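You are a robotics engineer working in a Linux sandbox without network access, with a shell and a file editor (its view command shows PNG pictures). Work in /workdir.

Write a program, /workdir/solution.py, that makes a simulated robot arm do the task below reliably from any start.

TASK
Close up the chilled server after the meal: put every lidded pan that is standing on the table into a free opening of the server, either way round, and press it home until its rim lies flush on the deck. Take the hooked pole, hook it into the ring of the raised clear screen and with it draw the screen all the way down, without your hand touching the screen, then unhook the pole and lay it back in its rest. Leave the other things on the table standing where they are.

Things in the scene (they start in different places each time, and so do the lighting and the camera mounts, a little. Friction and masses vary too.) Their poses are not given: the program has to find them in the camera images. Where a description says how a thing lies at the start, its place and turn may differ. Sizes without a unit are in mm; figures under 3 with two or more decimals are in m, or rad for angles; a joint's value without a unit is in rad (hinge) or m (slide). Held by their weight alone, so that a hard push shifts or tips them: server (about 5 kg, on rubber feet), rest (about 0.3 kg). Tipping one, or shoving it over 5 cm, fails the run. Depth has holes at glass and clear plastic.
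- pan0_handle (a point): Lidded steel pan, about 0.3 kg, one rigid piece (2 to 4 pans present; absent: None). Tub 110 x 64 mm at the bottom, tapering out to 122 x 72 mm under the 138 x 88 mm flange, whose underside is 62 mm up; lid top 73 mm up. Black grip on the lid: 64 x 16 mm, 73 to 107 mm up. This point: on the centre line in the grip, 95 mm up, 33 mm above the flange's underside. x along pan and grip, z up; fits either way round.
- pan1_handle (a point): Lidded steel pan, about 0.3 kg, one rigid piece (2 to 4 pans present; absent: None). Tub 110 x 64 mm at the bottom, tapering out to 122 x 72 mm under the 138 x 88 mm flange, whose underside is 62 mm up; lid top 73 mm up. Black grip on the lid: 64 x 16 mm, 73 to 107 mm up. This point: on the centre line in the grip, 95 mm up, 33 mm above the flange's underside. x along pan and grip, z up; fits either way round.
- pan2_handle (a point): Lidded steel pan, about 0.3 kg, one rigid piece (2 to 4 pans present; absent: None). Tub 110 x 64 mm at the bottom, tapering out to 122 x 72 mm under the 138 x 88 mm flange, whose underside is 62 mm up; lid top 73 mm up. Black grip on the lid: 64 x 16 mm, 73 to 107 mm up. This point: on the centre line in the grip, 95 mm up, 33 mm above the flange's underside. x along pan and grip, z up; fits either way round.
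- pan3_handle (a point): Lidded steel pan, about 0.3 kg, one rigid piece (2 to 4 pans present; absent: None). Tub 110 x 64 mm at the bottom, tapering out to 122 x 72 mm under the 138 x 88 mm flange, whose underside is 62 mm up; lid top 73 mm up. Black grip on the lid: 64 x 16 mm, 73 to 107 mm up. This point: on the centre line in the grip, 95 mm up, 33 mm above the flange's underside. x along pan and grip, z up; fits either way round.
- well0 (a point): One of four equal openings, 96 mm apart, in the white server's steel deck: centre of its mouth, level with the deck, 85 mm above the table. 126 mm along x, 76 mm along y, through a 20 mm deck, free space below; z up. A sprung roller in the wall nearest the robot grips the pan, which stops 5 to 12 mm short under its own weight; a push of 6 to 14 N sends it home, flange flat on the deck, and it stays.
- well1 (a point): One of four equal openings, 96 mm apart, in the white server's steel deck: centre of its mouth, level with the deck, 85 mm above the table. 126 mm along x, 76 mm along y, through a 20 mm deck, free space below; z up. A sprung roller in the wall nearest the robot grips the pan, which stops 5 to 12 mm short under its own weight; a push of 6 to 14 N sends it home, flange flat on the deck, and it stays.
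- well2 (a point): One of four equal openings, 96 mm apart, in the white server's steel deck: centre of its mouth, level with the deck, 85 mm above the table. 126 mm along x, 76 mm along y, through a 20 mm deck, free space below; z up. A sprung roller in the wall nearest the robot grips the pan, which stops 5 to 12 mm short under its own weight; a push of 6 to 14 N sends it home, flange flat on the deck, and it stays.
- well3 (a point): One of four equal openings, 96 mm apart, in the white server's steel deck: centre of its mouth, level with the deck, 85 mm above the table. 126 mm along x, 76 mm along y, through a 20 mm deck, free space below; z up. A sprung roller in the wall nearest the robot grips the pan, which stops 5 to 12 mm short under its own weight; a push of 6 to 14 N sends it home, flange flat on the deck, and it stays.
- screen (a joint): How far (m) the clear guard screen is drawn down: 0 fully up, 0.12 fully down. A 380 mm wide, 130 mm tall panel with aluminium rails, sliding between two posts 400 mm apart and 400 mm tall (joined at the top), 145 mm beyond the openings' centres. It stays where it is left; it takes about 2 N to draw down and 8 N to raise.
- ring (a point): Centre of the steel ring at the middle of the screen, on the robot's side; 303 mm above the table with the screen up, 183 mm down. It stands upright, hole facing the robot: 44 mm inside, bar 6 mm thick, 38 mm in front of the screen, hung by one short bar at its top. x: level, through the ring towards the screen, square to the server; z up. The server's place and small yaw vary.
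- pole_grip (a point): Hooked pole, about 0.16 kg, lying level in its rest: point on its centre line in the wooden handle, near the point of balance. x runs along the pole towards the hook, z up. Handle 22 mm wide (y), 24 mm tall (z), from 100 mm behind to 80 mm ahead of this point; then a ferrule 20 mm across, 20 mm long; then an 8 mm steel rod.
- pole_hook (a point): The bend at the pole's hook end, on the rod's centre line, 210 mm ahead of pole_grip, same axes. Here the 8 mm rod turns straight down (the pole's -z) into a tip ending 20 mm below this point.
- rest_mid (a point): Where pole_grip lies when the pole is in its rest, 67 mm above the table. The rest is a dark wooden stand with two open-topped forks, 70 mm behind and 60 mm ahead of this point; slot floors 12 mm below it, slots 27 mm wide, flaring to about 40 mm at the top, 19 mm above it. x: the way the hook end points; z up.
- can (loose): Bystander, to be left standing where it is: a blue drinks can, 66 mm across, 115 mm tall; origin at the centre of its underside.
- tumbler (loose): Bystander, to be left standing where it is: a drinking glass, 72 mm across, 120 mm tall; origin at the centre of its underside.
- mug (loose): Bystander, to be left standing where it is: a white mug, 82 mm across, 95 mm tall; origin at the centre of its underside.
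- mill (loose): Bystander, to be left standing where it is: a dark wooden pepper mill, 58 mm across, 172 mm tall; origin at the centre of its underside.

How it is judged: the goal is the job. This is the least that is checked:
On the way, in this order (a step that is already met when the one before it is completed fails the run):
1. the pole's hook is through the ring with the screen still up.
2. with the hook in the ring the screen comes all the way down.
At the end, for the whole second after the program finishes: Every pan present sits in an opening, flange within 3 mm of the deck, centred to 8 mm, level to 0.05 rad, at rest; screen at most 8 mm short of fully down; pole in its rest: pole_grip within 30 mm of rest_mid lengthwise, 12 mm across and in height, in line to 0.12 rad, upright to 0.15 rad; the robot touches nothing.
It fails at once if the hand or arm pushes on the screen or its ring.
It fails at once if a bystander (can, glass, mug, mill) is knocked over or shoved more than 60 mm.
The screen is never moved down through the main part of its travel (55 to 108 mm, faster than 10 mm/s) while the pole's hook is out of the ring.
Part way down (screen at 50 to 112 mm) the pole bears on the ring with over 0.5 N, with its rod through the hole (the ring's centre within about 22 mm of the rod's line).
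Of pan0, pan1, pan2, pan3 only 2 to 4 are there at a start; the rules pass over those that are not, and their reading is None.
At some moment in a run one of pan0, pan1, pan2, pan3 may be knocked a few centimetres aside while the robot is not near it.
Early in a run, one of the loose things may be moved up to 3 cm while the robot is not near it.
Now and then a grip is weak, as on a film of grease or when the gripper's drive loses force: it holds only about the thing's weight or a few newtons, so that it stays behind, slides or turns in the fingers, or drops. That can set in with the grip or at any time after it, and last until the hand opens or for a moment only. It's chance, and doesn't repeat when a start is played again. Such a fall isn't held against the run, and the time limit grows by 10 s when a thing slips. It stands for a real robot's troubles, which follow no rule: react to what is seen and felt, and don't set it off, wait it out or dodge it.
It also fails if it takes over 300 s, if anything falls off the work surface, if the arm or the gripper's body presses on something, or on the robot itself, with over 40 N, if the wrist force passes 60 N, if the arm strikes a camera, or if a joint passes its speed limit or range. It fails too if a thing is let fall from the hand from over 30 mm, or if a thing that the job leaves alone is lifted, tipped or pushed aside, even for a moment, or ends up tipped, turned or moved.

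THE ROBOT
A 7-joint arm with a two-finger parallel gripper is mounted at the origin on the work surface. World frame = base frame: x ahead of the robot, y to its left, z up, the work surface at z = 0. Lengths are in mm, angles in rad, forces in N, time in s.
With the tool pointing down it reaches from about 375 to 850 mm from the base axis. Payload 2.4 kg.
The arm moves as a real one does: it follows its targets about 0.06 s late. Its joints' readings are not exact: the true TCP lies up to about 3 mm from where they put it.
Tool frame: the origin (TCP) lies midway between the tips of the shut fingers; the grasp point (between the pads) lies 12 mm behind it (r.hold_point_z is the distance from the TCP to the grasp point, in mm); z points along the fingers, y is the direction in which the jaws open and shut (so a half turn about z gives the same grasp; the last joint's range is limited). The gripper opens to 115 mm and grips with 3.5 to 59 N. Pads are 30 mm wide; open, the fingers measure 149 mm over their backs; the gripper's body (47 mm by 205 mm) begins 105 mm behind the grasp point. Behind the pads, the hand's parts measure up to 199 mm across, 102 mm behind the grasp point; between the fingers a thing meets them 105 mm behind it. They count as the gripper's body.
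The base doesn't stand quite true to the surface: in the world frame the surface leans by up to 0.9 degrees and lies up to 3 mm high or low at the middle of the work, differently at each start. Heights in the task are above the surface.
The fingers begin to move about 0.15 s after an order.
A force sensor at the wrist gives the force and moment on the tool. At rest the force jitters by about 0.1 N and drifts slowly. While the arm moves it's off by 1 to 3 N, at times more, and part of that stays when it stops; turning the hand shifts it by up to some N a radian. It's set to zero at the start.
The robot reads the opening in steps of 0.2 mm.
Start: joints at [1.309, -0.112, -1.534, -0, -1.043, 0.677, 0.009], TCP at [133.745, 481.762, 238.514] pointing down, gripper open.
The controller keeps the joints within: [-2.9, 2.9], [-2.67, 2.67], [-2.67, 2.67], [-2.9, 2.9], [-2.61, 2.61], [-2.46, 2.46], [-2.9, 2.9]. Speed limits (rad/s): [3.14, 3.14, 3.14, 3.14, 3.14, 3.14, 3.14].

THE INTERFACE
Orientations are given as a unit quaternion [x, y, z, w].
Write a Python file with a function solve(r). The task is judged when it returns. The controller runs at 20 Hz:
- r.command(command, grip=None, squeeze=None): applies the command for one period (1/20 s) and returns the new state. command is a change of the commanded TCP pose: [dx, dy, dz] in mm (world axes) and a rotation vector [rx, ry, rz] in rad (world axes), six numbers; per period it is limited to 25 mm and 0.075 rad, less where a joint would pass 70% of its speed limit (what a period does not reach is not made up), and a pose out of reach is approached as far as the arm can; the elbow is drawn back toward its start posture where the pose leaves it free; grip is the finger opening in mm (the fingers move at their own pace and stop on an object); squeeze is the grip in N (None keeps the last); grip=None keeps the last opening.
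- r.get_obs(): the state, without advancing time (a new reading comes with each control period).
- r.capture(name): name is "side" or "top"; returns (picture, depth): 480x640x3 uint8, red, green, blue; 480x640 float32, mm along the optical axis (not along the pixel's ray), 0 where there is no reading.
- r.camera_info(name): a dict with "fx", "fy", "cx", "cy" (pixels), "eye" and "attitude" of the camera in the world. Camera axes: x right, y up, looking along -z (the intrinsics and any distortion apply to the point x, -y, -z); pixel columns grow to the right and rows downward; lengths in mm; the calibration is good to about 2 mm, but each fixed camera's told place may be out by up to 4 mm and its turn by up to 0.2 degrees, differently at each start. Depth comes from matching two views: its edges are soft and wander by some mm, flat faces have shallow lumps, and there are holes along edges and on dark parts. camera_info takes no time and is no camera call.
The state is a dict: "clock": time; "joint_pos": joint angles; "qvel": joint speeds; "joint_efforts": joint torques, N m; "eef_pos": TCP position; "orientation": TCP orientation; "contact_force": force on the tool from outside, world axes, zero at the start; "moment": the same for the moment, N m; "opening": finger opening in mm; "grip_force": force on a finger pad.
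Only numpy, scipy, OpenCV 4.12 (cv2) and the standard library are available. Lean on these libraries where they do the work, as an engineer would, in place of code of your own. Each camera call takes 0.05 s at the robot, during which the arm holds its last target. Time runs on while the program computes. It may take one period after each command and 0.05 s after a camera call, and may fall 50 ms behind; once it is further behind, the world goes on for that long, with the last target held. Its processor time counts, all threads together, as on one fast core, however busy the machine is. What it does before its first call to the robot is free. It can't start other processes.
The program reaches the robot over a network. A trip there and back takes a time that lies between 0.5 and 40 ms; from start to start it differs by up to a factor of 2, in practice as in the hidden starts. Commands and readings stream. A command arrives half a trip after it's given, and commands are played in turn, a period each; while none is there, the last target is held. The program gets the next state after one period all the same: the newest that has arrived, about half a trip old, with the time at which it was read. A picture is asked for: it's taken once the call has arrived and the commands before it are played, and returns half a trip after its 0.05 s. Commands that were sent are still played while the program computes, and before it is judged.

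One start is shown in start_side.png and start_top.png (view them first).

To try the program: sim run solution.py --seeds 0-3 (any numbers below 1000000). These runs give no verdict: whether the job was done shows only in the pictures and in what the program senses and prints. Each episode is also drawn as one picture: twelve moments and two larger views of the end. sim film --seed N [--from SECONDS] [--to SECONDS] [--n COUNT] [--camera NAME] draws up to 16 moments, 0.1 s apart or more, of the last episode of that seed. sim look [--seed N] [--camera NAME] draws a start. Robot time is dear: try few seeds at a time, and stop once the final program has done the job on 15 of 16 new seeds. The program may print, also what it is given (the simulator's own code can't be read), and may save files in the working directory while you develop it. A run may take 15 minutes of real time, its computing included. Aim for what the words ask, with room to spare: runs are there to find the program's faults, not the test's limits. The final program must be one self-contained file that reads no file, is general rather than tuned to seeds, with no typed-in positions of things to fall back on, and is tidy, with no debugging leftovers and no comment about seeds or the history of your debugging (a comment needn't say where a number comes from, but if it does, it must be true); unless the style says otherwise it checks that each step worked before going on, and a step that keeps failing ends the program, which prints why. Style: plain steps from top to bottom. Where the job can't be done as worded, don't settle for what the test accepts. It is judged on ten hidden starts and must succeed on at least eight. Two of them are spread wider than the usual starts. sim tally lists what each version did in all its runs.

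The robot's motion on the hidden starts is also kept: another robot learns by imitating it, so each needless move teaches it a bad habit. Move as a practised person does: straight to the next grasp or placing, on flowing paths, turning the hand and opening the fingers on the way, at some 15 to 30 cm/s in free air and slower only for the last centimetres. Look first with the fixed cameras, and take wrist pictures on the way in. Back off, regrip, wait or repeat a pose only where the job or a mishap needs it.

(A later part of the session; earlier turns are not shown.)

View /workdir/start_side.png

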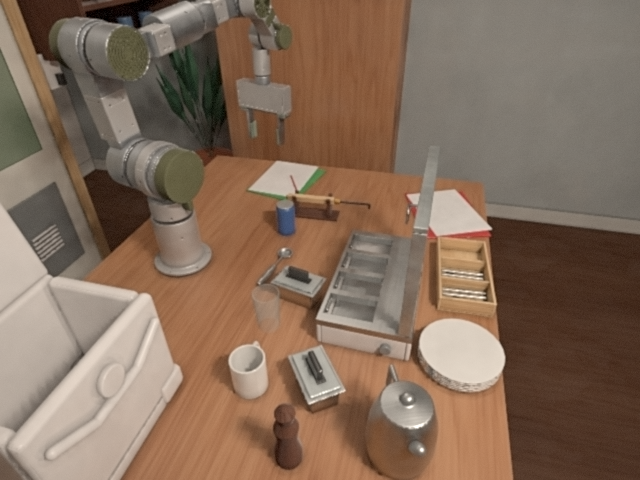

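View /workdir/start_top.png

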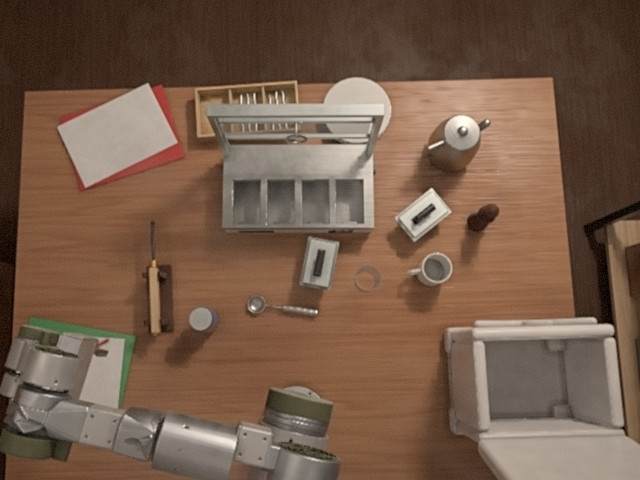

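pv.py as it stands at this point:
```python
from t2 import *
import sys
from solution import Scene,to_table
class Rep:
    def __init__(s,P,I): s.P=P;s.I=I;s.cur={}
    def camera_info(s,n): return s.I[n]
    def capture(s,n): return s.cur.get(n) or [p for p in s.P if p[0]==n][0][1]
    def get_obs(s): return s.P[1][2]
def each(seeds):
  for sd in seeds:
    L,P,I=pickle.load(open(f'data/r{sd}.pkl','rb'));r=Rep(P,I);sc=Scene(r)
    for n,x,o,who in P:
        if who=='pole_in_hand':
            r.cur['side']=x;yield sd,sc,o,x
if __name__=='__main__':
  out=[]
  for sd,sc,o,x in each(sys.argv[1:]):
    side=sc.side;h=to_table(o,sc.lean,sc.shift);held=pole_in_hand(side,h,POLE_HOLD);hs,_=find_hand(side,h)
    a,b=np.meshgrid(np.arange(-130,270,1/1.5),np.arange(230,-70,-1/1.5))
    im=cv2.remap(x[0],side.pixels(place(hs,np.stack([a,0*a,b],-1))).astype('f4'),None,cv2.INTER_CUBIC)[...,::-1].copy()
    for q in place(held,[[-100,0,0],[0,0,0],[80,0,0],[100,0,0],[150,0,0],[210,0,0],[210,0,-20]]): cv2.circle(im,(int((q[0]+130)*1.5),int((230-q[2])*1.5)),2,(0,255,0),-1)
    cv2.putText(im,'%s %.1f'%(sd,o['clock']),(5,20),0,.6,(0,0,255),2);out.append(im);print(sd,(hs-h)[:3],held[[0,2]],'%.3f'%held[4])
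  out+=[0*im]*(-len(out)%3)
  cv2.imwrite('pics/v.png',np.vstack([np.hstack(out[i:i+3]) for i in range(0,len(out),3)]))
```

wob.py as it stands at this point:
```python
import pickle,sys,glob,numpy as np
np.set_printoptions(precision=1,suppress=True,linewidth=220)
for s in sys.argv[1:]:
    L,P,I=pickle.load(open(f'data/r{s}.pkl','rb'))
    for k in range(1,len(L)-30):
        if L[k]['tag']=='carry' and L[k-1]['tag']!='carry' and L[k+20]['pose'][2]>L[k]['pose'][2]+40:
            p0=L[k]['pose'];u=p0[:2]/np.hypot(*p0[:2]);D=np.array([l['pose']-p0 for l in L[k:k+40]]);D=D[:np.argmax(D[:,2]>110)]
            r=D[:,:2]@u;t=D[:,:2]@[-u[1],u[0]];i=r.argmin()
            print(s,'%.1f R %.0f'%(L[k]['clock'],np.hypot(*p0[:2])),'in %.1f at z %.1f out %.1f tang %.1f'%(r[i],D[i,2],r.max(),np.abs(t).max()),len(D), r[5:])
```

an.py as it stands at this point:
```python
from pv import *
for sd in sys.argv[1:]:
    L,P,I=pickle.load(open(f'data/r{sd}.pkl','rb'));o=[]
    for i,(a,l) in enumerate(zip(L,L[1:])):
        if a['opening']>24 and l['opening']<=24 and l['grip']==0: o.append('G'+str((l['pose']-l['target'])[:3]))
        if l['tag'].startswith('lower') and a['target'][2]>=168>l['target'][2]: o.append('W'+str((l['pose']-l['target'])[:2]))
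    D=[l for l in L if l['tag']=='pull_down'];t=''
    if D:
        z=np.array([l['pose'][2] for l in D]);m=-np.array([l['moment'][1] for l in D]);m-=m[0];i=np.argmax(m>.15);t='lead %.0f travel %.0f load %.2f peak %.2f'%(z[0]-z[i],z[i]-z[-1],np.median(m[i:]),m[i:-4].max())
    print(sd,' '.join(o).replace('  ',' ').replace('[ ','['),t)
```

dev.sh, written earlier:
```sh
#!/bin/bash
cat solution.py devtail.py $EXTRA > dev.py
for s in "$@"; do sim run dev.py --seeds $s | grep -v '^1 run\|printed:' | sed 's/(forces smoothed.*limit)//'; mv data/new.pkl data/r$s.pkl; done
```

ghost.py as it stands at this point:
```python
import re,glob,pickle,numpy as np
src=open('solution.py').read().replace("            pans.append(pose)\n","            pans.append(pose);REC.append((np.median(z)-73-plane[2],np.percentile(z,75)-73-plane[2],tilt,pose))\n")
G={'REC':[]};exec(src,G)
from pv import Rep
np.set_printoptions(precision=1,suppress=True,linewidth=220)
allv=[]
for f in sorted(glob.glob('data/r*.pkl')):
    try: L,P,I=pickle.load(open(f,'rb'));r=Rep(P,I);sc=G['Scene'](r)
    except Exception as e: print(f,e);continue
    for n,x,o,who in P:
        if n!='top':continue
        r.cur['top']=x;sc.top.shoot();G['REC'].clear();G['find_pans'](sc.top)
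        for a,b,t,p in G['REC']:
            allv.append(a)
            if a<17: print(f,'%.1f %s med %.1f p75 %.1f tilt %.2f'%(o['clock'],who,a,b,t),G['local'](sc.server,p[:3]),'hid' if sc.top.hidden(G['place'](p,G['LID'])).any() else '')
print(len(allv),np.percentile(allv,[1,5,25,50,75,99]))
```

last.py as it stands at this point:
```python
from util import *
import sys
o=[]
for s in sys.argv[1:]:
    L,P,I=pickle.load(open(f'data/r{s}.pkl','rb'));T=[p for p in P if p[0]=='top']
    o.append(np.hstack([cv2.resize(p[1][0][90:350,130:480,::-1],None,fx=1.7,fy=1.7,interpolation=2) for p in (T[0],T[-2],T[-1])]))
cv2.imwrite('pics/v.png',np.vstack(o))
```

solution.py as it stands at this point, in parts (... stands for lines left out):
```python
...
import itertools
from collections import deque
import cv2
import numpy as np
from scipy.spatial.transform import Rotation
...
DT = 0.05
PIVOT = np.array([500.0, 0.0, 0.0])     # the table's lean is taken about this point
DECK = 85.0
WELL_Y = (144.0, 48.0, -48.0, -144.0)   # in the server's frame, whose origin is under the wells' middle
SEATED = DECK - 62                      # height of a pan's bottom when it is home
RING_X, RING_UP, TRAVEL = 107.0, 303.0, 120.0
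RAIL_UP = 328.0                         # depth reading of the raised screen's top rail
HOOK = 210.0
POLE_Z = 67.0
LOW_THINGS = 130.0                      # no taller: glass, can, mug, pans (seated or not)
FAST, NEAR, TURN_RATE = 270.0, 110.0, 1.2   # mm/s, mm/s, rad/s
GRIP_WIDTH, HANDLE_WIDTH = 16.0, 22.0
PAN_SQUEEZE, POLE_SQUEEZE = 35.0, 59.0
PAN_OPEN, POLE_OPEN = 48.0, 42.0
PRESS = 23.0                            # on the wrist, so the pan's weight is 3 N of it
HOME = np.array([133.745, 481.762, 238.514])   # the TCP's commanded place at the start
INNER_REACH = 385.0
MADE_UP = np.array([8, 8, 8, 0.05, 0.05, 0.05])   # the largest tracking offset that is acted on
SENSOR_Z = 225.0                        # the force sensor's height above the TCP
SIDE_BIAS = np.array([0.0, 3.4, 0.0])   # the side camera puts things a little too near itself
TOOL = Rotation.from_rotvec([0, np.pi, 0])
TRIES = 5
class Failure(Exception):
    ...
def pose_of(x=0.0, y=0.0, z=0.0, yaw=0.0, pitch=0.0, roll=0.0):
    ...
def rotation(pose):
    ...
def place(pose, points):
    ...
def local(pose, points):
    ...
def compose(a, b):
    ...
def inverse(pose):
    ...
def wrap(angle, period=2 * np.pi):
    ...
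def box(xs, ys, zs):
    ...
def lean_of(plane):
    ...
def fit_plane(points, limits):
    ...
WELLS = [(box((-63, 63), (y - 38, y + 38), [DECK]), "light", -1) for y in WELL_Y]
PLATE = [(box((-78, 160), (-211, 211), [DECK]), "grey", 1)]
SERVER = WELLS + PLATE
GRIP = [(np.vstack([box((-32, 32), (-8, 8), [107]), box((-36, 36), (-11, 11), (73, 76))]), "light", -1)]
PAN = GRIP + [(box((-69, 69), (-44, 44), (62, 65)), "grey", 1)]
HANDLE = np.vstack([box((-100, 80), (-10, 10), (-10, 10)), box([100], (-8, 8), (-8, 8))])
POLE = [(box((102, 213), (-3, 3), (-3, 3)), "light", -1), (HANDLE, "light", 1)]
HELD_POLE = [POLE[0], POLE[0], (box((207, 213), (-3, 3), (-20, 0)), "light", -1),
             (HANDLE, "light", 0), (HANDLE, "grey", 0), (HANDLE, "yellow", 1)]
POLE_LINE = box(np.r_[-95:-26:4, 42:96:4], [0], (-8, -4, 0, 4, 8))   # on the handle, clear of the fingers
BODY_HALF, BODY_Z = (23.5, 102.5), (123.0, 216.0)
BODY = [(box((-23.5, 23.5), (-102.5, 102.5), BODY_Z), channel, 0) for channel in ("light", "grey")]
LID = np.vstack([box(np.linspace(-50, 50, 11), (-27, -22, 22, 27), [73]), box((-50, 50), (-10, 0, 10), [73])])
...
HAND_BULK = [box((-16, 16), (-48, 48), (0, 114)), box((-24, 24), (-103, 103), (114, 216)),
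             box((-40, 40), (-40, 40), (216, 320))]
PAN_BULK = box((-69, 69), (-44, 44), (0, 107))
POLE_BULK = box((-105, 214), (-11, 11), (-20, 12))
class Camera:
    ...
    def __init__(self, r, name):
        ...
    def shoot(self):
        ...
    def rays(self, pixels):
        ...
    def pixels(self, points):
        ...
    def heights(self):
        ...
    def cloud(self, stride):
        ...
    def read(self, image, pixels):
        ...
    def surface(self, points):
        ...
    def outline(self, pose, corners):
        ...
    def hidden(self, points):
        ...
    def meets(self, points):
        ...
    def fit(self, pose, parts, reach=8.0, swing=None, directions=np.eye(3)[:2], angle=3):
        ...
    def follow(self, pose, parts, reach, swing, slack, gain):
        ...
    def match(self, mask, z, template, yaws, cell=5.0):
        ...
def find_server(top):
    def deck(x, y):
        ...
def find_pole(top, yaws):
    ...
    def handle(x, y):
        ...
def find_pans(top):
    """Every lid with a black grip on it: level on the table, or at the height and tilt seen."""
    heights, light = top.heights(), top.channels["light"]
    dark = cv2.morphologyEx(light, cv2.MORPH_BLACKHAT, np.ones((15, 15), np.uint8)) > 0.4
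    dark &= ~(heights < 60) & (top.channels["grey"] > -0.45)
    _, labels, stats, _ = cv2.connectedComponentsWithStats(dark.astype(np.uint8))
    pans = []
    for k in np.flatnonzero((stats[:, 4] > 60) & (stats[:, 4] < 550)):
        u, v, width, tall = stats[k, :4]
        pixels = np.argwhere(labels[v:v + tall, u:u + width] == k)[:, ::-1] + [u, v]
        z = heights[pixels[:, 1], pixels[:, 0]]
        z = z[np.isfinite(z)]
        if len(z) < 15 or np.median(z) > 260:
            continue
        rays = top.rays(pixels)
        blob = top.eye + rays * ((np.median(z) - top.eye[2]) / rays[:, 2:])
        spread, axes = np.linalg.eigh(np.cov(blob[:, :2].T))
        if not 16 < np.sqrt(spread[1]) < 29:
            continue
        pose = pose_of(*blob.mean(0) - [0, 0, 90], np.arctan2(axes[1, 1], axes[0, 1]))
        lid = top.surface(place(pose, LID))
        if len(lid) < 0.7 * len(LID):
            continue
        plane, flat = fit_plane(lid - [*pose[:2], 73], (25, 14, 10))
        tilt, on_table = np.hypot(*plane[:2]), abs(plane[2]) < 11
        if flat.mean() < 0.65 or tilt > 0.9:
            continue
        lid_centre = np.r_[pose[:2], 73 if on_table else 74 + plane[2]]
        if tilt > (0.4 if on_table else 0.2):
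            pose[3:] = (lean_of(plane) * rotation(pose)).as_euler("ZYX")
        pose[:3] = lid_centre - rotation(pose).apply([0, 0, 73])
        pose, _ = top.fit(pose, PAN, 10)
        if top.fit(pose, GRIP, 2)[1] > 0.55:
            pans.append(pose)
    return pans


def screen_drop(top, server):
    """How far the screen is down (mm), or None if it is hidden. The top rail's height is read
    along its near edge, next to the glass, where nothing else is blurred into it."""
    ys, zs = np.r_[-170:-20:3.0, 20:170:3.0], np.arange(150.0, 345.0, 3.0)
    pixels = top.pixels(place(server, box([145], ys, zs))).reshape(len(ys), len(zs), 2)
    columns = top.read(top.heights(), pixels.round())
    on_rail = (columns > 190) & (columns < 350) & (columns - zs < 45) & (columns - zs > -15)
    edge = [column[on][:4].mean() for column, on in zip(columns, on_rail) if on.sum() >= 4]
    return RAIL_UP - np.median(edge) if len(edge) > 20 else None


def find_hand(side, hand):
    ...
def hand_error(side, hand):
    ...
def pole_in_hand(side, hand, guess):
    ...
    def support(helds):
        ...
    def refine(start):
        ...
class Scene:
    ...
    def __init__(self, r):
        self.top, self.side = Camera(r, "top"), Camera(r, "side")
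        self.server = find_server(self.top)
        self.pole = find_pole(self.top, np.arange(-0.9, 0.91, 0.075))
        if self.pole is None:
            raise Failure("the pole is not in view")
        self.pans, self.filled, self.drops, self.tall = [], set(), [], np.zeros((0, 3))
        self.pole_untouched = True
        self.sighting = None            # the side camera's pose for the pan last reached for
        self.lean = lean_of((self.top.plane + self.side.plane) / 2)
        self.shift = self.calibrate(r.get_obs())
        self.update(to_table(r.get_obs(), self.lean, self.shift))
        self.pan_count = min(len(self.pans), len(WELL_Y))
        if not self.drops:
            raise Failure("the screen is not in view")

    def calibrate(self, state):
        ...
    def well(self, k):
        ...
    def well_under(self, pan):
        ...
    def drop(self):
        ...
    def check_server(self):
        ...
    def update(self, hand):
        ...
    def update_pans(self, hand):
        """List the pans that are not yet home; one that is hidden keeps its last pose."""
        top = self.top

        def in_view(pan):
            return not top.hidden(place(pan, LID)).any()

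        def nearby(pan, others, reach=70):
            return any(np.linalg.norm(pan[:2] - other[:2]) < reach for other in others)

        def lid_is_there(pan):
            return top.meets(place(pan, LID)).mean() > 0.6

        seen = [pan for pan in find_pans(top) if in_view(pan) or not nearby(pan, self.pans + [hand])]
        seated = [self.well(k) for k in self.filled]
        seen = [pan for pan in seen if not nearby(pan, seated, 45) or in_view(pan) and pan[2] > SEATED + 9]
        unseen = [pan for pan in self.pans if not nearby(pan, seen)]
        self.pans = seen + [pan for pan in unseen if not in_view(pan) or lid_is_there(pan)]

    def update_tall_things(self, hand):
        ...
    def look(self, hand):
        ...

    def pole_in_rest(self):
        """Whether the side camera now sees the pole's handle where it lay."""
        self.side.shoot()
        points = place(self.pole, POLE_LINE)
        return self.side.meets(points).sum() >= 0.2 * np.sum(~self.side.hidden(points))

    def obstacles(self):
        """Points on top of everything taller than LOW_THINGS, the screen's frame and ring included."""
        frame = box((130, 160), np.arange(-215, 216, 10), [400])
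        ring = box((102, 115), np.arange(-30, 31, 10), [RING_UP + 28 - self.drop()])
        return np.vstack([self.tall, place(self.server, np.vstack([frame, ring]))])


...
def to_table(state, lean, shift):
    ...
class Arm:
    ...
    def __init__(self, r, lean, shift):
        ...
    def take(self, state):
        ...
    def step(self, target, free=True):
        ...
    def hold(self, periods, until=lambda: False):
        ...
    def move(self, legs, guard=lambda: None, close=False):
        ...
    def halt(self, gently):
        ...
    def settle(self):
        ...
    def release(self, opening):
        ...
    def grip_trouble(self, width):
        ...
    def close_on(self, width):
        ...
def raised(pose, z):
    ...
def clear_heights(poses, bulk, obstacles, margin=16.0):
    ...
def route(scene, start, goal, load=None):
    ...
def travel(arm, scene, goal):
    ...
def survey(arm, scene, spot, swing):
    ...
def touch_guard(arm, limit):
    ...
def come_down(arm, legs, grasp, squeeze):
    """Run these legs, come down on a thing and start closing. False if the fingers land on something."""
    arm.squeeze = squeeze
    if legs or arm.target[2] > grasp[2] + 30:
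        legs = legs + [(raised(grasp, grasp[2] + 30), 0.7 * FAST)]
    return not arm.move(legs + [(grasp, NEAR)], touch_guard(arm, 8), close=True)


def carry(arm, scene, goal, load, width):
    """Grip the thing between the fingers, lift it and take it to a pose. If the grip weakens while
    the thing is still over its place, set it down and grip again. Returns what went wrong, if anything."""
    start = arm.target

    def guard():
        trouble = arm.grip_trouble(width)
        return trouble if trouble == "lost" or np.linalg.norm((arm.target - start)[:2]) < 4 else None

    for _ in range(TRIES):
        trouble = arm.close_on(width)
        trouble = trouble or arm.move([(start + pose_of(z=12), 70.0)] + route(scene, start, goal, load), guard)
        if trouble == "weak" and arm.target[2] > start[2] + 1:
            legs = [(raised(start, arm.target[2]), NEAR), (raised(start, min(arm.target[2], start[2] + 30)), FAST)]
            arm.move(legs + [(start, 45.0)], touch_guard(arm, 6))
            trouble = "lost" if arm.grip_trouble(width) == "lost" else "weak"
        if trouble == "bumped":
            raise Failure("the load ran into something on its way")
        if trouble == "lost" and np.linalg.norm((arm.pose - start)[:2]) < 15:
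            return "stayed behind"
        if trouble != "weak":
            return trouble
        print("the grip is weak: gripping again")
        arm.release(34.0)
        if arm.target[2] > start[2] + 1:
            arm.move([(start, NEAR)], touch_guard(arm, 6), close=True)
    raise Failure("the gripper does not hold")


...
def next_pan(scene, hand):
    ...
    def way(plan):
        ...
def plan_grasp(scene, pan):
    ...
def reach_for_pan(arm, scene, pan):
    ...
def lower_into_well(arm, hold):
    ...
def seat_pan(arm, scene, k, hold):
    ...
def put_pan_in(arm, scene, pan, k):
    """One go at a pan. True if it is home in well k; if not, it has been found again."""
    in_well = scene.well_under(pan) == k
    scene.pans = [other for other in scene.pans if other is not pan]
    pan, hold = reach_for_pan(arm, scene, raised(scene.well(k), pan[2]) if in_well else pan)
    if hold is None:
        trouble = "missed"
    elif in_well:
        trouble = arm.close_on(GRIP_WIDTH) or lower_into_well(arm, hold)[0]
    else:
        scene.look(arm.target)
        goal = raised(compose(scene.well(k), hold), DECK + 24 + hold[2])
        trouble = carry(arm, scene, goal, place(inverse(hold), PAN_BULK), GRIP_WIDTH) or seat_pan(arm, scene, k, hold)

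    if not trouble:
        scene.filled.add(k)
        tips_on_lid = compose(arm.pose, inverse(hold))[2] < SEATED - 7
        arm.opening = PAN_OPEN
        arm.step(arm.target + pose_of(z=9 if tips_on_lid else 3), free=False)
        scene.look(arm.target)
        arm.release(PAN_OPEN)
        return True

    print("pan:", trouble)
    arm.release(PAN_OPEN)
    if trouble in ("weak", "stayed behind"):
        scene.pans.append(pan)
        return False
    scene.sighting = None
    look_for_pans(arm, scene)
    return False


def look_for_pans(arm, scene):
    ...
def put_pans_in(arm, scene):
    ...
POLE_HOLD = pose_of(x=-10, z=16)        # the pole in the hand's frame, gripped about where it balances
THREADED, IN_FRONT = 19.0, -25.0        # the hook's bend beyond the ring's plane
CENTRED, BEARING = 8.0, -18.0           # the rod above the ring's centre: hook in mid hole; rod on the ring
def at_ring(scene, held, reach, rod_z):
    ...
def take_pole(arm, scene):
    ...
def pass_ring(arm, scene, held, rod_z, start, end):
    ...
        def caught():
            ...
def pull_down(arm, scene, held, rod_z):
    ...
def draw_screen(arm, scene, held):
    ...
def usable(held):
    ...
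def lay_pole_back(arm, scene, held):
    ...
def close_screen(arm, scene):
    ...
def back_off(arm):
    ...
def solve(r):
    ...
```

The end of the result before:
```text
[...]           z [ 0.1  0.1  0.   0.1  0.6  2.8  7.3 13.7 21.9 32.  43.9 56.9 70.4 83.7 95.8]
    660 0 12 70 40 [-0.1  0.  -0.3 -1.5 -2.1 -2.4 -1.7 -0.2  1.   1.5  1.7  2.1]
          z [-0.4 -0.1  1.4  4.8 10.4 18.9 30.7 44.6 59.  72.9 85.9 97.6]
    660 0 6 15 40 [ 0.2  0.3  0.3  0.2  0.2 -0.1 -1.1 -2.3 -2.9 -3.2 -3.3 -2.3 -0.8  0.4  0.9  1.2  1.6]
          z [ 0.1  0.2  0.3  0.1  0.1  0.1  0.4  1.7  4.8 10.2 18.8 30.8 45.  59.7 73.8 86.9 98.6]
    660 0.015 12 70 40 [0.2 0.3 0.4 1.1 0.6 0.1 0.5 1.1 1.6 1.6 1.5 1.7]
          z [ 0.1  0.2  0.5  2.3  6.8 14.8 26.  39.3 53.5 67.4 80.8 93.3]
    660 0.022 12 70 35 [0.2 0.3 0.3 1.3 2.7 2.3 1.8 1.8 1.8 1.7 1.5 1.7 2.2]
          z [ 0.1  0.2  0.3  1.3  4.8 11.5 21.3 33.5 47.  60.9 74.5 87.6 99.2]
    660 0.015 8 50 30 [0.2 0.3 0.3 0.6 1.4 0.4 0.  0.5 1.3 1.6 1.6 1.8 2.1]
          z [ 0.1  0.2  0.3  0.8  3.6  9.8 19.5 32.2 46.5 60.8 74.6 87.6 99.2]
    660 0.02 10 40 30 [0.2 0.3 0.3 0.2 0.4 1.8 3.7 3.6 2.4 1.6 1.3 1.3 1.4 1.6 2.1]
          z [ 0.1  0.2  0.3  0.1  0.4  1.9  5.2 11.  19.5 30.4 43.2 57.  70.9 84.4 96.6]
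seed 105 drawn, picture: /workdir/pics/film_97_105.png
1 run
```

```bash
cd /workdir && python3 - <<'E'
s=open('solution.py').read()
def rep(a,b):
    global s
    assert s.count(a)==1,a
    s=s.replace(a,b)
rep("""        if flat.mean() < 0.65 or tilt > 0.9:
""","""        stands_out = np.percentile(z, 75) - (73 + plane[2]) > 9    # a grip does; the shadow between two lids does not
        if flat.mean() < 0.65 or tilt > 0.9 or not stands_out:
""")
rep("nearby(pan, seated, 45)","nearby(pan, seated, 60)")
rep("""def screen_drop(top, server):""",'''def find_bystanders(top, pans):
    """Points on everything beside the pans that a pan's flange could brush on its way up.
    Glass shows as a large hole in the depth."""
    heights = top.heights()
    for pan in pans:
        corners = top.pixels(place(pan, box((-77, 77), (-52, 52), [64])))
        cv2.fillConvexPoly(heights, cv2.convexHull(corners.round().astype(np.int32)), 0)
    holes = np.isnan(heights)
    _, labels, stats, _ = cv2.connectedComponentsWithStats(holes.astype(np.uint8))
    heights[holes & (stats[labels, 4] > 80)] = 100
    v, u = np.nonzero((heights > 45) & (heights < 180))
    rays = top.rays(np.c_[u, v])
    return top.eye + rays * ((heights[v, u] - top.eye[2]) / rays[:, 2])[:, None]


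def screen_drop(top, server):''')
rep("""        self.pan_count = min(len(self.pans), len(WELL_Y))
""","""        self.pan_count = min(len(self.pans), len(WELL_Y))
        self.bystanders = find_bystanders(self.top, self.pans)
""")
rep("""    def obstacles(self):
""",'''    def way_out(self, pan):
        """The sidestep that keeps a pan clear of its neighbours as it is lifted; none if they are far enough."""
        deck = place(self.server, box(np.arange(-78, 161, 8), np.linspace(-211, 211, 50), [DECK]))
        others = [place(other, box(np.linspace(-69, 69, 15), np.linspace(-44, 44, 9), [64])) for other in self.pans]
        points = local(pan, np.vstack([self.bystanders, deck] + others))[:, :2]
        points = points[(np.abs(points) < [100, 75]).all(1)]
        bearings = np.linspace(0, 2 * np.pi, 16, endpoint=False)
        steps = np.vstack([[0, 0], 8 * np.c_[np.cos(bearings), np.sin(bearings)]])
        gaps = (np.abs(points - steps[:, None]) - [69, 44]).max(2).min(1, initial=30)
        best = gaps.argmax() if gaps[0] < 14 else 0
        return pose_of(*rotation(pan).apply([*steps[best], 0])[:2])

    def obstacles(self):
''')
rep('''def carry(arm, scene, goal, load, width):
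    """Grip the thing between the fingers, lift it and take it to a pose. If the grip weakens while
    the thing is still over its place, set it down and grip again. Returns what went wrong, if anything."""
    start = arm.target

    def guard():
        trouble = arm.grip_trouble(width)
        return trouble if trouble == "lost" or np.linalg.norm((arm.target - start)[:2]) < 4 else None

    for _ in range(TRIES):
        trouble = arm.close_on(width)
        trouble = trouble or arm.move([(start + pose_of(z=12), 70.0)] + route(scene, start, goal, load), guard)
''','''def lift_off(foot):
    """The first legs of a lift. Under a new load the hand swings some millimetres towards the base;
    swinging its target outwards about the wrist keeps the lift straight."""
    wrist = pose_of(*foot[:2], foot[2] + 400, np.arctan2(foot[1], foot[0]))
    swung = compose(compose(wrist, pose_of(z=12, pitch=-0.02)), compose(inverse(wrist), foot))
    return [(swung, 70.0), (foot + pose_of(z=38), FAST)]


def carry(arm, scene, goal, load, width, sidestep=pose_of()):
    """Grip the thing between the fingers, lift it and take it to a pose. If the grip weakens while
    the thing is still over its place, set it down and grip again. Returns what went wrong, if anything."""
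    start = arm.target
    foot = start + sidestep

    def guard():
        trouble = arm.grip_trouble(width)
        over_place = arm.target[2] < start[2] + 50 or np.linalg.norm((arm.target - foot)[:2]) < 4
        return trouble if trouble == "lost" or over_place else None

    for _ in range(TRIES):
        trouble = arm.close_on(width) or arm.move(lift_off(foot) + route(scene, foot, goal, load), guard)
''')
rep("""        trouble = carry(arm, scene, goal, place(inverse(hold), PAN_BULK), GRIP_WIDTH) or seat_pan(arm, scene, k, hold)
""","""        trouble = carry(arm, scene, goal, place(inverse(hold), PAN_BULK), GRIP_WIDTH, scene.way_out(pan))
        trouble = trouble or seat_pan(arm, scene, k, hold)
""")
rep("""trouble == "lost" and np.linalg.norm((arm.pose - start)[:2]) < 15""","""trouble == "lost" and np.linalg.norm((arm.pose - foot)[:2]) < 15""")
open('solution.py','w').write(s)
E
sed -n '/^def put_pan_in/,/^def look_for/p' solution.py; cat > wo.py <<'E'
from pv import *
import solution as S,glob,time
o=[]
for f in sorted(glob.glob('data/r*.pkl')):
    L,P,I=pickle.load(open(f,'rb'));r=Rep(P,I);sc=S.Scene(r);pans=sc.pans;im=[p for p in P if p[0]=='top'][0][1][0][...,::-1].copy()
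    px=sc.top.pixels(sc.bystanders).round().astype(int).clip(0,[639,479]);im[px[:,1],px[:,0]]=im[px[:,1],px[:,0]]//2+np.uint8([0,100,0])
    n=0
    for p in pans:
        sc.pans=[q for q in pans if q is not p];t=time.time();w=sc.way_out(p);t=time.time()-t
        if w.any():
            n+=1;a,b=sc.top.pixels(np.array([p[:3]+[0,0,70],p[:3]+[0,0,70]+w[:3]*8])).round().astype(int);cv2.arrowedLine(im,tuple(a),tuple(b),(0,0,255),2)
    print(f,len(pans),n,'%.3f'%t,end='; ')
    if n: im=im[130:350,170:490].copy();cv2.putText(im,f[6:-4],(3,15),0,.5,(0,255,255),1);o.append(im)
o+=[0*o[0]]*(-len(o)%5)
cv2.imwrite('pics/v.png',np.vstack([np.hstack(o[i:i+5]) for i in range(0,len(o),5)]))
E
python3 wo.py
```

View /workdir/pics/v.png

```text
def put_pan_in(arm, scene, pan, k):
    """One go at a pan. True if it is home in well k; if not, it has been found again."""
    in_well = scene.well_under(pan) == k
    scene.pans = [other for other in scene.pans if other is not pan]
    pan, hold = reach_for_pan(arm, scene, raised(scene.well(k), pan[2]) if in_well else pan)
    if hold is None:
        trouble = "missed"
    elif in_well:
        trouble = arm.close_on(GRIP_WIDTH) or lower_into_well(arm, hold)[0]
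    else:
        scene.look(arm.target)
        goal = raised(compose(scene.well(k), hold), DECK + 24 + hold[2])
        trouble = carry(arm, scene, goal, place(inverse(hold), PAN_BULK), GRIP_WIDTH, scene.way_out(pan))
        trouble = trouble or seat_pan(arm, scene, k, hold)

    if not trouble:
        scene.filled.add(k)
        tips_on_lid = compose(arm.pose, inverse(hold))[2] < SEATED - 7
        arm.opening = PAN_OPEN
        arm.step(arm.target + pose_of(z=9 if tips_on_lid else 3), free=False)
        scene.look(arm.target)
        arm.release(PAN_OPEN)
        return True

    print("pan:", trouble)
    arm.release(PAN_OPEN)
    if trouble in ("weak", "stayed behind"):
        scene.pans.append(pan)
        return False
    scene.sighting = None
    look_for_pans(arm, scene)
    return False


def look_for_pans(arm, scene):
data/r1.pkl 3 1 0.001; data/r103.pkl 2 1 0.001; data/r105.pkl 3 1 0.001; data/r107.pkl 2 0 0.001; data/r11.pkl 2 0 0.001; data/r113.pkl 4 2 0.001; data/r12.pkl 4 1 0.001; data/r13.pkl 4 1 0.001; data/r15.pkl 2 0 0.001; data/r19.pkl 2 1 0.001; data/r2.pkl 3 1 0.001; data/r20.pkl 2 0 0.001; data/r21.pkl 4 0 0.001; data/r26.pkl 4 0 0.001; data/r28.pkl 4 1 0.001; data/r3.pkl 3 2 0.001; data/r31.pkl 2 0 0.001; data/r33.pkl 3 2 0.001; data/r4.pkl 4 2 0.001; data/r40.pkl 4 0 0.001; data/r41.pkl 3 1 0.001; data/r42.pkl 4 0 0.001; data/r43.pkl 2 0 0.001; data/r44.pkl 3 3 0.001; data/r45.pkl 2 0 0.001; data/r5.pkl 2 0 0.001; data/r7.pkl 4 0 0.001; data/r8.pkl 2 0 0.001; data/r9.pkl 3 1 0.001;
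```

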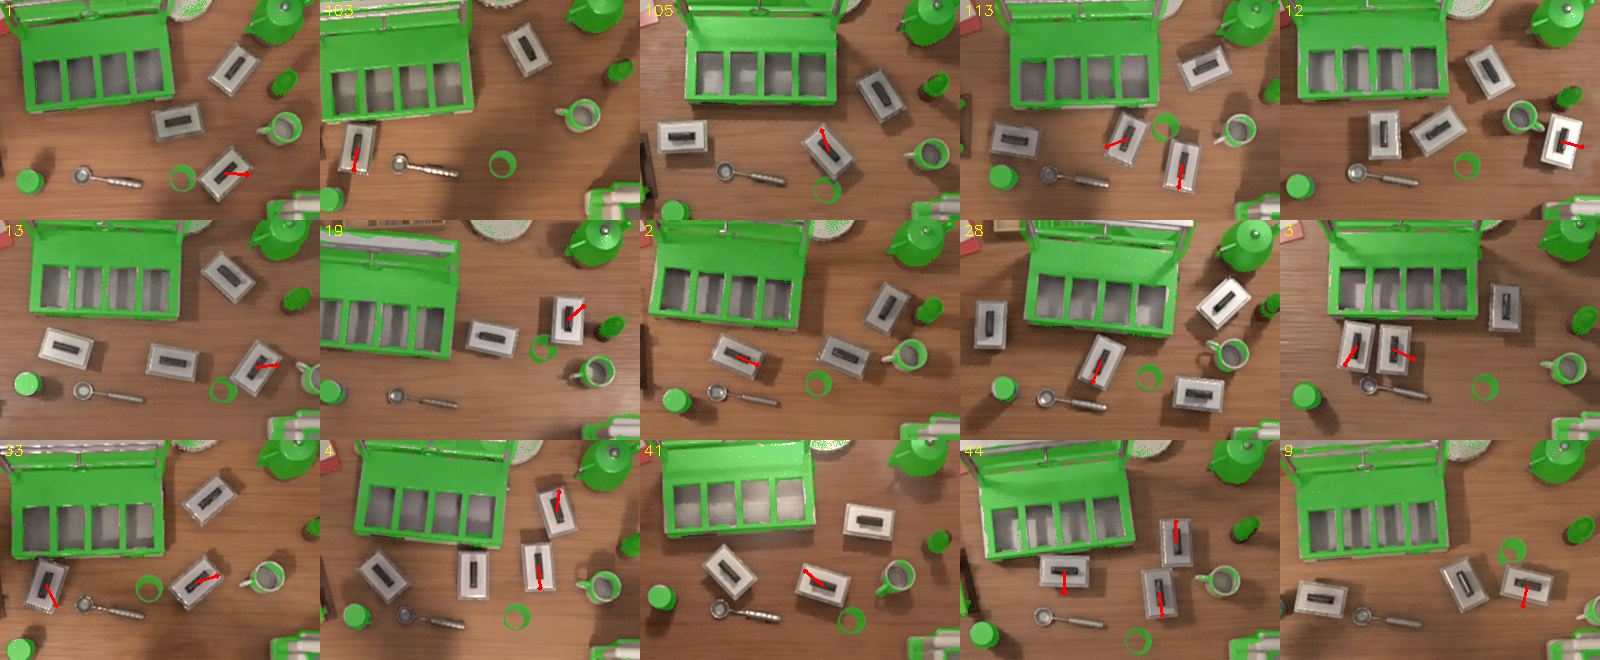

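```bash
cd /workdir && python3 - <<'E'
s=open('solution.py').read()
def rep(a,b):
    global s
    assert s.count(a)==1,a
    s=s.replace(a,b)
rep("box((-77, 77), (-52, 52), [64])))","box((-78, 78), (-53, 53), (35, 66))))")
rep("(heights > 45) & (heights < 180)","(heights > 24) & (heights < 180)")
rep("beside the pans that a pan's flange could brush","beside the pans that a pan could brush")
rep("if gaps[0] < 14 else 0","if gaps[0] < 14 and pan[2] < 10 else 0")
rep("""        scene.look(arm.target)
        goal = raised(compose(scene.well(k), hold), DECK + 24 + hold[2])
        trouble = carry(arm, scene, goal, place(inverse(hold), PAN_BULK), GRIP_WIDTH, scene.way_out(pan))
""","""        sidestep = scene.way_out(pan)
        scene.look(arm.target)
        goal = raised(compose(scene.well(k), hold), DECK + 24 + hold[2])
        trouble = carry(arm, scene, goal, place(inverse(hold), PAN_BULK), GRIP_WIDTH, sidestep)
""")
open('solution.py','w').write(s)
E
python3 wo.py
```

View /workdir/pics/v.png

```text
data/r1.pkl 3 1 0.002; data/r103.pkl 2 1 0.002; data/r105.pkl 3 1 0.002; data/r107.pkl 2 2 0.002; data/r11.pkl 2 1 0.002; data/r113.pkl 4 2 0.002; data/r12.pkl 4 1 0.002; data/r13.pkl 4 1 0.002; data/r15.pkl 2 1 0.002; data/r19.pkl 2 0 0.001; data/r2.pkl 3 1 0.002; data/r20.pkl 2 0 0.001; data/r21.pkl 4 0 0.001; data/r26.pkl 4 1 0.002; data/r28.pkl 4 1 0.002; data/r3.pkl 3 2 0.002; data/r31.pkl 2 0 0.002; data/r33.pkl 3 2 0.002; data/r4.pkl 4 2 0.002; data/r40.pkl 4 0 0.002; data/r41.pkl 3 1 0.002; data/r42.pkl 4 0 0.001; data/r43.pkl 2 0 0.002; data/r44.pkl 3 3 0.002; data/r45.pkl 2 0 0.002; data/r5.pkl 2 1 0.001; data/r7.pkl 4 0 0.002; data/r8.pkl 2 1 0.002; data/r9.pkl 3 1 0.001;
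```

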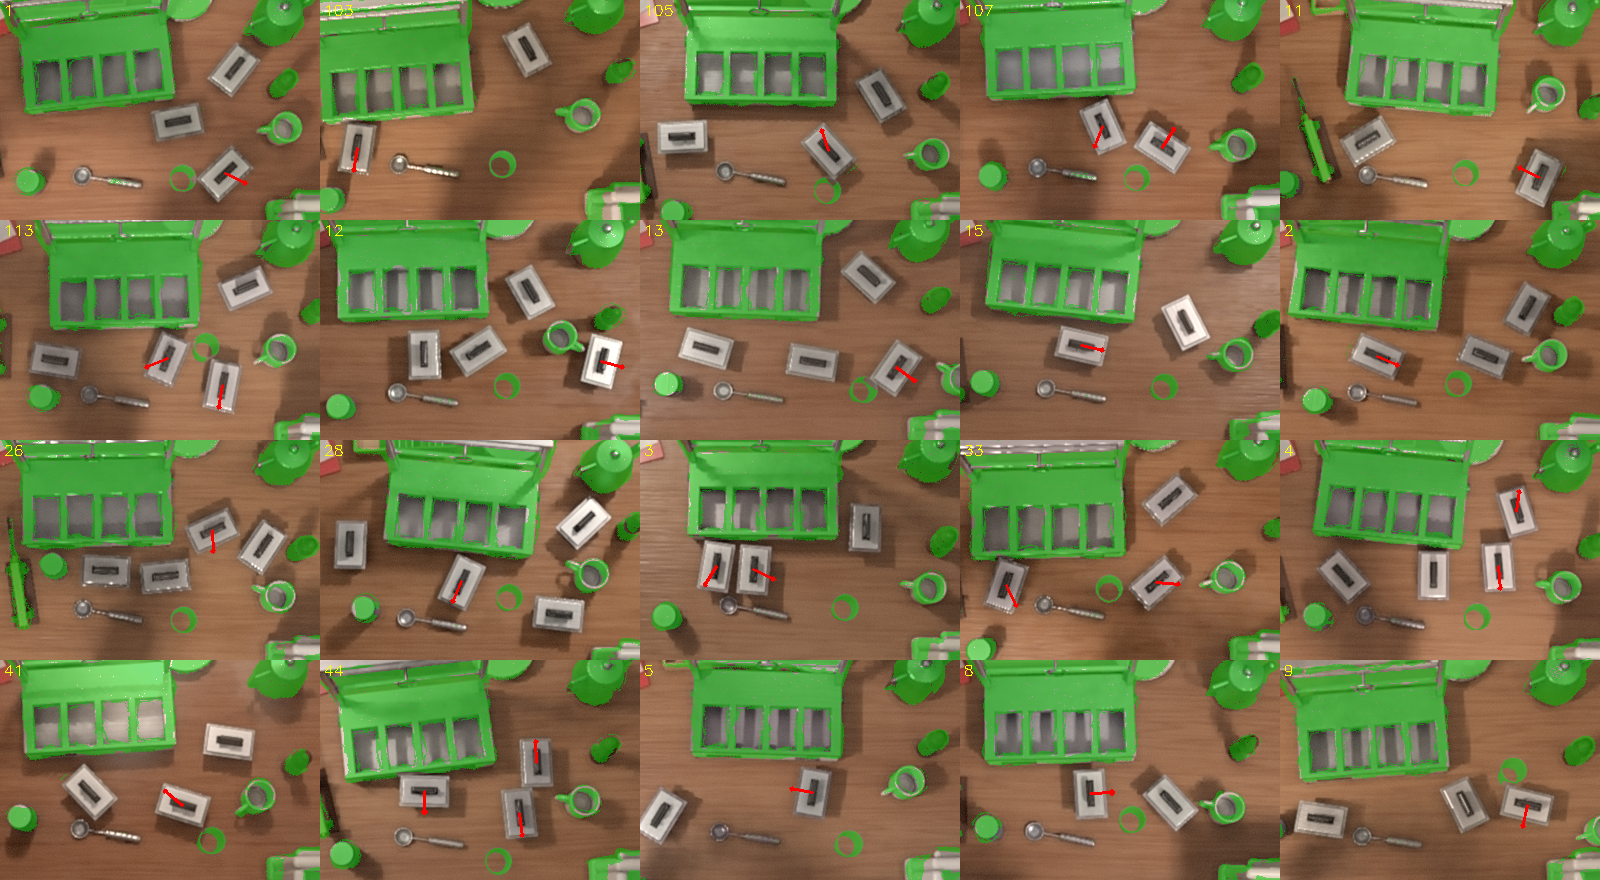

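```bash
cd /workdir && sed -i 's/box((-78, 78), (-53, 53), (35, 66))/box((-77, 77), (-52, 52), [64])/; s/(heights > 24) & (heights < 180)/(heights > 45) \& (heights < 180)/; s/beside the pans that a pan could brush/beside the pans that a flange could brush/' solution.py && ./dev.sh 103 105 113; sim tally | tail -1; python3 wob.py 103 105 113; python3 an.py 103 105 113
```

```text
seed 103: ran (33.72 s, 0.63 s of it while the program computed)
  peaks : {'wrist_N': 27.54, 'joint_speed': 0.29}
    7.7 lower_into_well (None, array([ 4.1, -0. ,  2.1]))
    11.7 the grip is weak: gripping again
    16.9 lower_into_well (None, array([ 4.7, -0.1, -2.4]))
    22.5 pole_in_hand [-14.5   16.22   0.02]
    26.0 pull_down (np.float64(-1.7), 'drop before 21.2')
    32.3 done: 2 pans home, screen down, pole in its rest
    32.4 final [array([-0.5,  4. ,  0.5]), array([ 1.7,  2.5, -1. ])] drop [np.float32(122.05353)]
    32.4 weak onsets [(11.0, 'carry')]
seed 103 drawn, picture: /workdir/pics/film_98_103.png
seed 105: ran (40.98 s, 0.94 s of it while the program computed)
  peaks : {'wrist_N': 30.1, 'joint_speed': 0.52}
    9.3 lower_into_well (None, array([-3.5,  0. ,  2.5]))
    16.5 lower_into_well (None, array([ 0.5, -0. ,  0.4]))
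    24.0 lower_into_well (None, array([ 2.9,  0.1, -0.2]))
    29.6 pole_in_hand [-16.55  16.    -0.  ]
    33.3 pull_down (np.float64(-0.6), 'drop before 11.3')
    39.6 done: 3 pans home, screen down, pole in its rest
    39.7 final [array([-6.4,  1. , -1.9]), array([-6.7,  2.4, -2.8]), array([-6.8,  2.6,  1.5])] drop [np.float32(120.84932)]
    39.7 weak onsets []
seed 105 drawn, picture: /workdir/pics/film_99_105.png
seed 113: ran (47.38 s, 1.27 s of it while the program computed)
  peaks : {'wrist_N': 22.94, 'joint_speed': 0.31}
    8.1 lower_into_well (None, array([ 1.9, -0.2,  1.4]))
    16.1 lower_into_well (None, array([ 5. , -0.4, -0.2]))
    23.6 lower_into_well (None, array([1. , 0.2, 0.4]))
    31.0 lower_into_well (None, array([4.2, 0.5, 1.6]))
    36.1 pole_in_hand [-16.95  15.5    0.  ]
    39.9 pull_down (np.float64(-2.5), 'drop before 14.0')
    46.0 done: 4 pans home, screen down, pole in its rest
    46.0 final [array([ 2.3,  0.1, -0.1]), array([ 1.3, -1.4, -0.2]), array([1.7, 0. , 0.9]), array([ 2.5, -1.9, -1.8])] drop [np.float32(120.4129)]
    46.0 weak onsets [(30.1, 'lower_into_well')]
seed 113 drawn, picture: /workdir/pics/film_100_113.png
The program as it stands hasn't run.
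103 3.6 R 428 in -6.9 at z 27.4 out 0.1 tang 5.1 18 [-0.  -0.  -0.   0.1 -1.6 -5.3 -6.9 -6.  -5.1 -5.2 -5.9 -6.  -5.6]
103 12.5 R 687 in -0.1 at z 0.1 out 2.6 tang 1.0 18 [-0.  -0.1  0.4  1.8  2.6  1.8  1.4  1.8  2.3  2.6  2.4  2.2  2.1]
103 19.8 R 580 in -5.6 at z 100.8 out 2.6 tang 2.8 18 [ 0.3  0.3  0.3  0.4  1.   1.1  1.4  2.3  2.6  2.3  1.4 -1.2 -5.6]
105 4.8 R 472 in -0.1 at z 0.9 out 2.0 tang 0.5 18 [-0.  -0.  -0.  -0.1  0.5  1.2  1.8  2.   1.9  1.7  1.4  1.3  1.6]
105 12.7 R 631 in -2.4 at z 10.5 out 1.4 tang 0.5 18 [-0.  -0.  -0.  -0.2 -1.5 -2.4 -1.4  0.3  1.2  1.4  1.   0.7  0.7]
105 19.7 R 422 in -0.0 at z -0.0 out 8.1 tang 5.5 19 [-0.  -0.   0.   0.2  2.   5.7  8.1  7.3  5.1  4.6  5.1  5.3  5.2  5.2]
105 27.1 R 495 in -4.8 at z 107.2 out 2.9 tang 15.7 19 [ 0.4  0.4  0.5  0.9  1.9  2.2  2.2  2.8  2.8  2.9  2.4  1.3 -1.1 -4.8]
113 3.7 R 461 in 0.0 at z 0.0 out 2.1 tang 0.8 18 [0.1 0.1 0.  0.1 0.9 1.6 2.1 2.  1.9 1.7 1.4 1.4 1.7]
113 11.9 R 439 in -9.5 at z 31.3 out 0.0 tang 3.4 17 [-0.1 -1.  -2.  -2.4 -4.8 -8.4 -9.5 -8.3 -7.3 -7.6 -8.3 -8.2]
113 19.5 R 711 in -0.6 at z 10.8 out 2.4 tang 1.6 18 [ 0.   0.   0.1  0.3  0.4 -0.6 -0.4  1.1  2.1  2.4  2.   1.6  1.5]
113 26.6 R 448 in -8.2 at z 29.9 out 0.0 tang 3.0 17 [-0.1 -0.6 -0.8 -0.6 -3.2 -7.  -8.2 -7.1 -6.1 -6.4 -7.  -7. ]
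113 33.6 R 606 in -13.8 at z 109.5 out 1.2 tang 9.0 19 [ -0.   -0.   -0.1   0.2   0.8   0.3   0.3   0.9   1.2   1.1  -0.   -3.   -7.7 -13.8]
103 G[0.1 0.2 0.2] W[0.3 0.4] G[0.5 -0.5 0.6] G[-0.6 0.6 -0.2] W[0.6 -0.5] G[0.7 -0.3 1.4] lead 24 travel 101 load 0.42 peak 0.48
105 G[0.3 0.6 1.6] W[0.5 0. ] G[-0.2 0.1 0.8] W[0.5 0.3] G[0.6 -0.  0. ] W[0.4 0.1] G[0.5 -0.1 1.1] lead 22 travel 113 load 0.38 peak 0.45
113 G[0.3 0.7 1.3] W[0.5 -0.3] G[0.6 0.1 0.1] W[0.1 -0.2] G[0.2 -0.6 0.7] W[0.5 0.4] G[0.5 -0.6 -0. ] W[0.4 0.3] G[0.6 0.3 0.7] lead 22 travel 112 load 0.35 peak 0.44
```

```bash
cd /workdir && sim tally | tail -3; awk 'length>125' solution.py; python3 -m pyflakes solution.py 2>/dev/null
```

```text
version 15, probe.py: 1 runs, on seeds 105; peak wrist force 2 N, highest fall 0 mm, largest shift of a thing to be left alone 0 mm
version 16, dev.py: 3 runs, on seeds 103,105,113; peak wrist force 30 N, highest fall 0 mm, largest shift of a thing to be left alone 0 mm
The program as it stands hasn't run.
```

```bash
cd /workdir && sim run solution.py --seeds 200-207 | sed 's/(forces smoothed.*limit)//' | grep -v 'printed:'; sim tally | tail -1
```

```text
seed 200: ran (55.2 s, 0.27 s of it while the program computed)
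  peaks : {'wrist_N': 22.45, 'joint_speed': 0.27}
    pole: the pull broke off
    pole: the pull broke off
    done: 3 pans home, screen down, pole in its rest
seed 201: ran (34.62 s, 0.19 s of it while the program computed)
  peaks : {'wrist_N': 30.62, 'joint_speed': 0.36}
    done: 2 pans home, screen down, pole in its rest
seed 202: ran (33.09 s, 0.23 s of it while the program computed)
  peaks : {'wrist_N': 25.12, 'joint_speed': 0.32}
    done: 2 pans home, screen down, pole in its rest
seed 203: ran (32.17 s, 0.23 s of it while the program computed)
  peaks : {'wrist_N': 22.21, 'joint_speed': 0.25}
    done: 2 pans home, screen down, pole in its rest
seed 204: ran (49.05 s, 0.39 s of it while the program computed)
  peaks : {'wrist_N': 34.1, 'joint_speed': 0.53}
    done: 4 pans home, screen down, pole in its rest
seed 205: ran (33.62 s, 0.26 s of it while the program computed)
  peaks : {'wrist_N': 28.96, 'joint_speed': 0.26}
    done: 2 pans home, screen down, pole in its rest
seed 206: ran (46.82 s, 0.4 s of it while the program computed)
  peaks : {'wrist_N': 23.49, 'joint_speed': 0.48}
    done: 4 pans home, screen down, pole in its rest
seed 207: ran (39.19 s, 0.27 s of it while the program computed)
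  peaks : {'wrist_N': 24.63, 'joint_speed': 0.51}
    done: 3 pans home, screen down, pole in its rest
seed 200 drawn, picture: /workdir/pics/film_108_200.png
seed 201 drawn, picture: /workdir/pics/film_108_201.png
seed 202 drawn, picture: /workdir/pics/film_108_202.png
seed 203 drawn, picture: /workdir/pics/film_108_203.png
seed 204 drawn, picture: /workdir/pics/film_108_204.png
seed 205 drawn, picture: /workdir/pics/film_108_205.png
seed 206 drawn, picture: /workdir/pics/film_108_206.png
seed 207 drawn, picture: /workdir/pics/film_108_207.png
8 run
version 17, solution.py as it stands: 8 runs, on seeds 200-207; peak wrist force 34 N, highest fall 1 mm, largest shift of a thing to be left alone 0 mm
```

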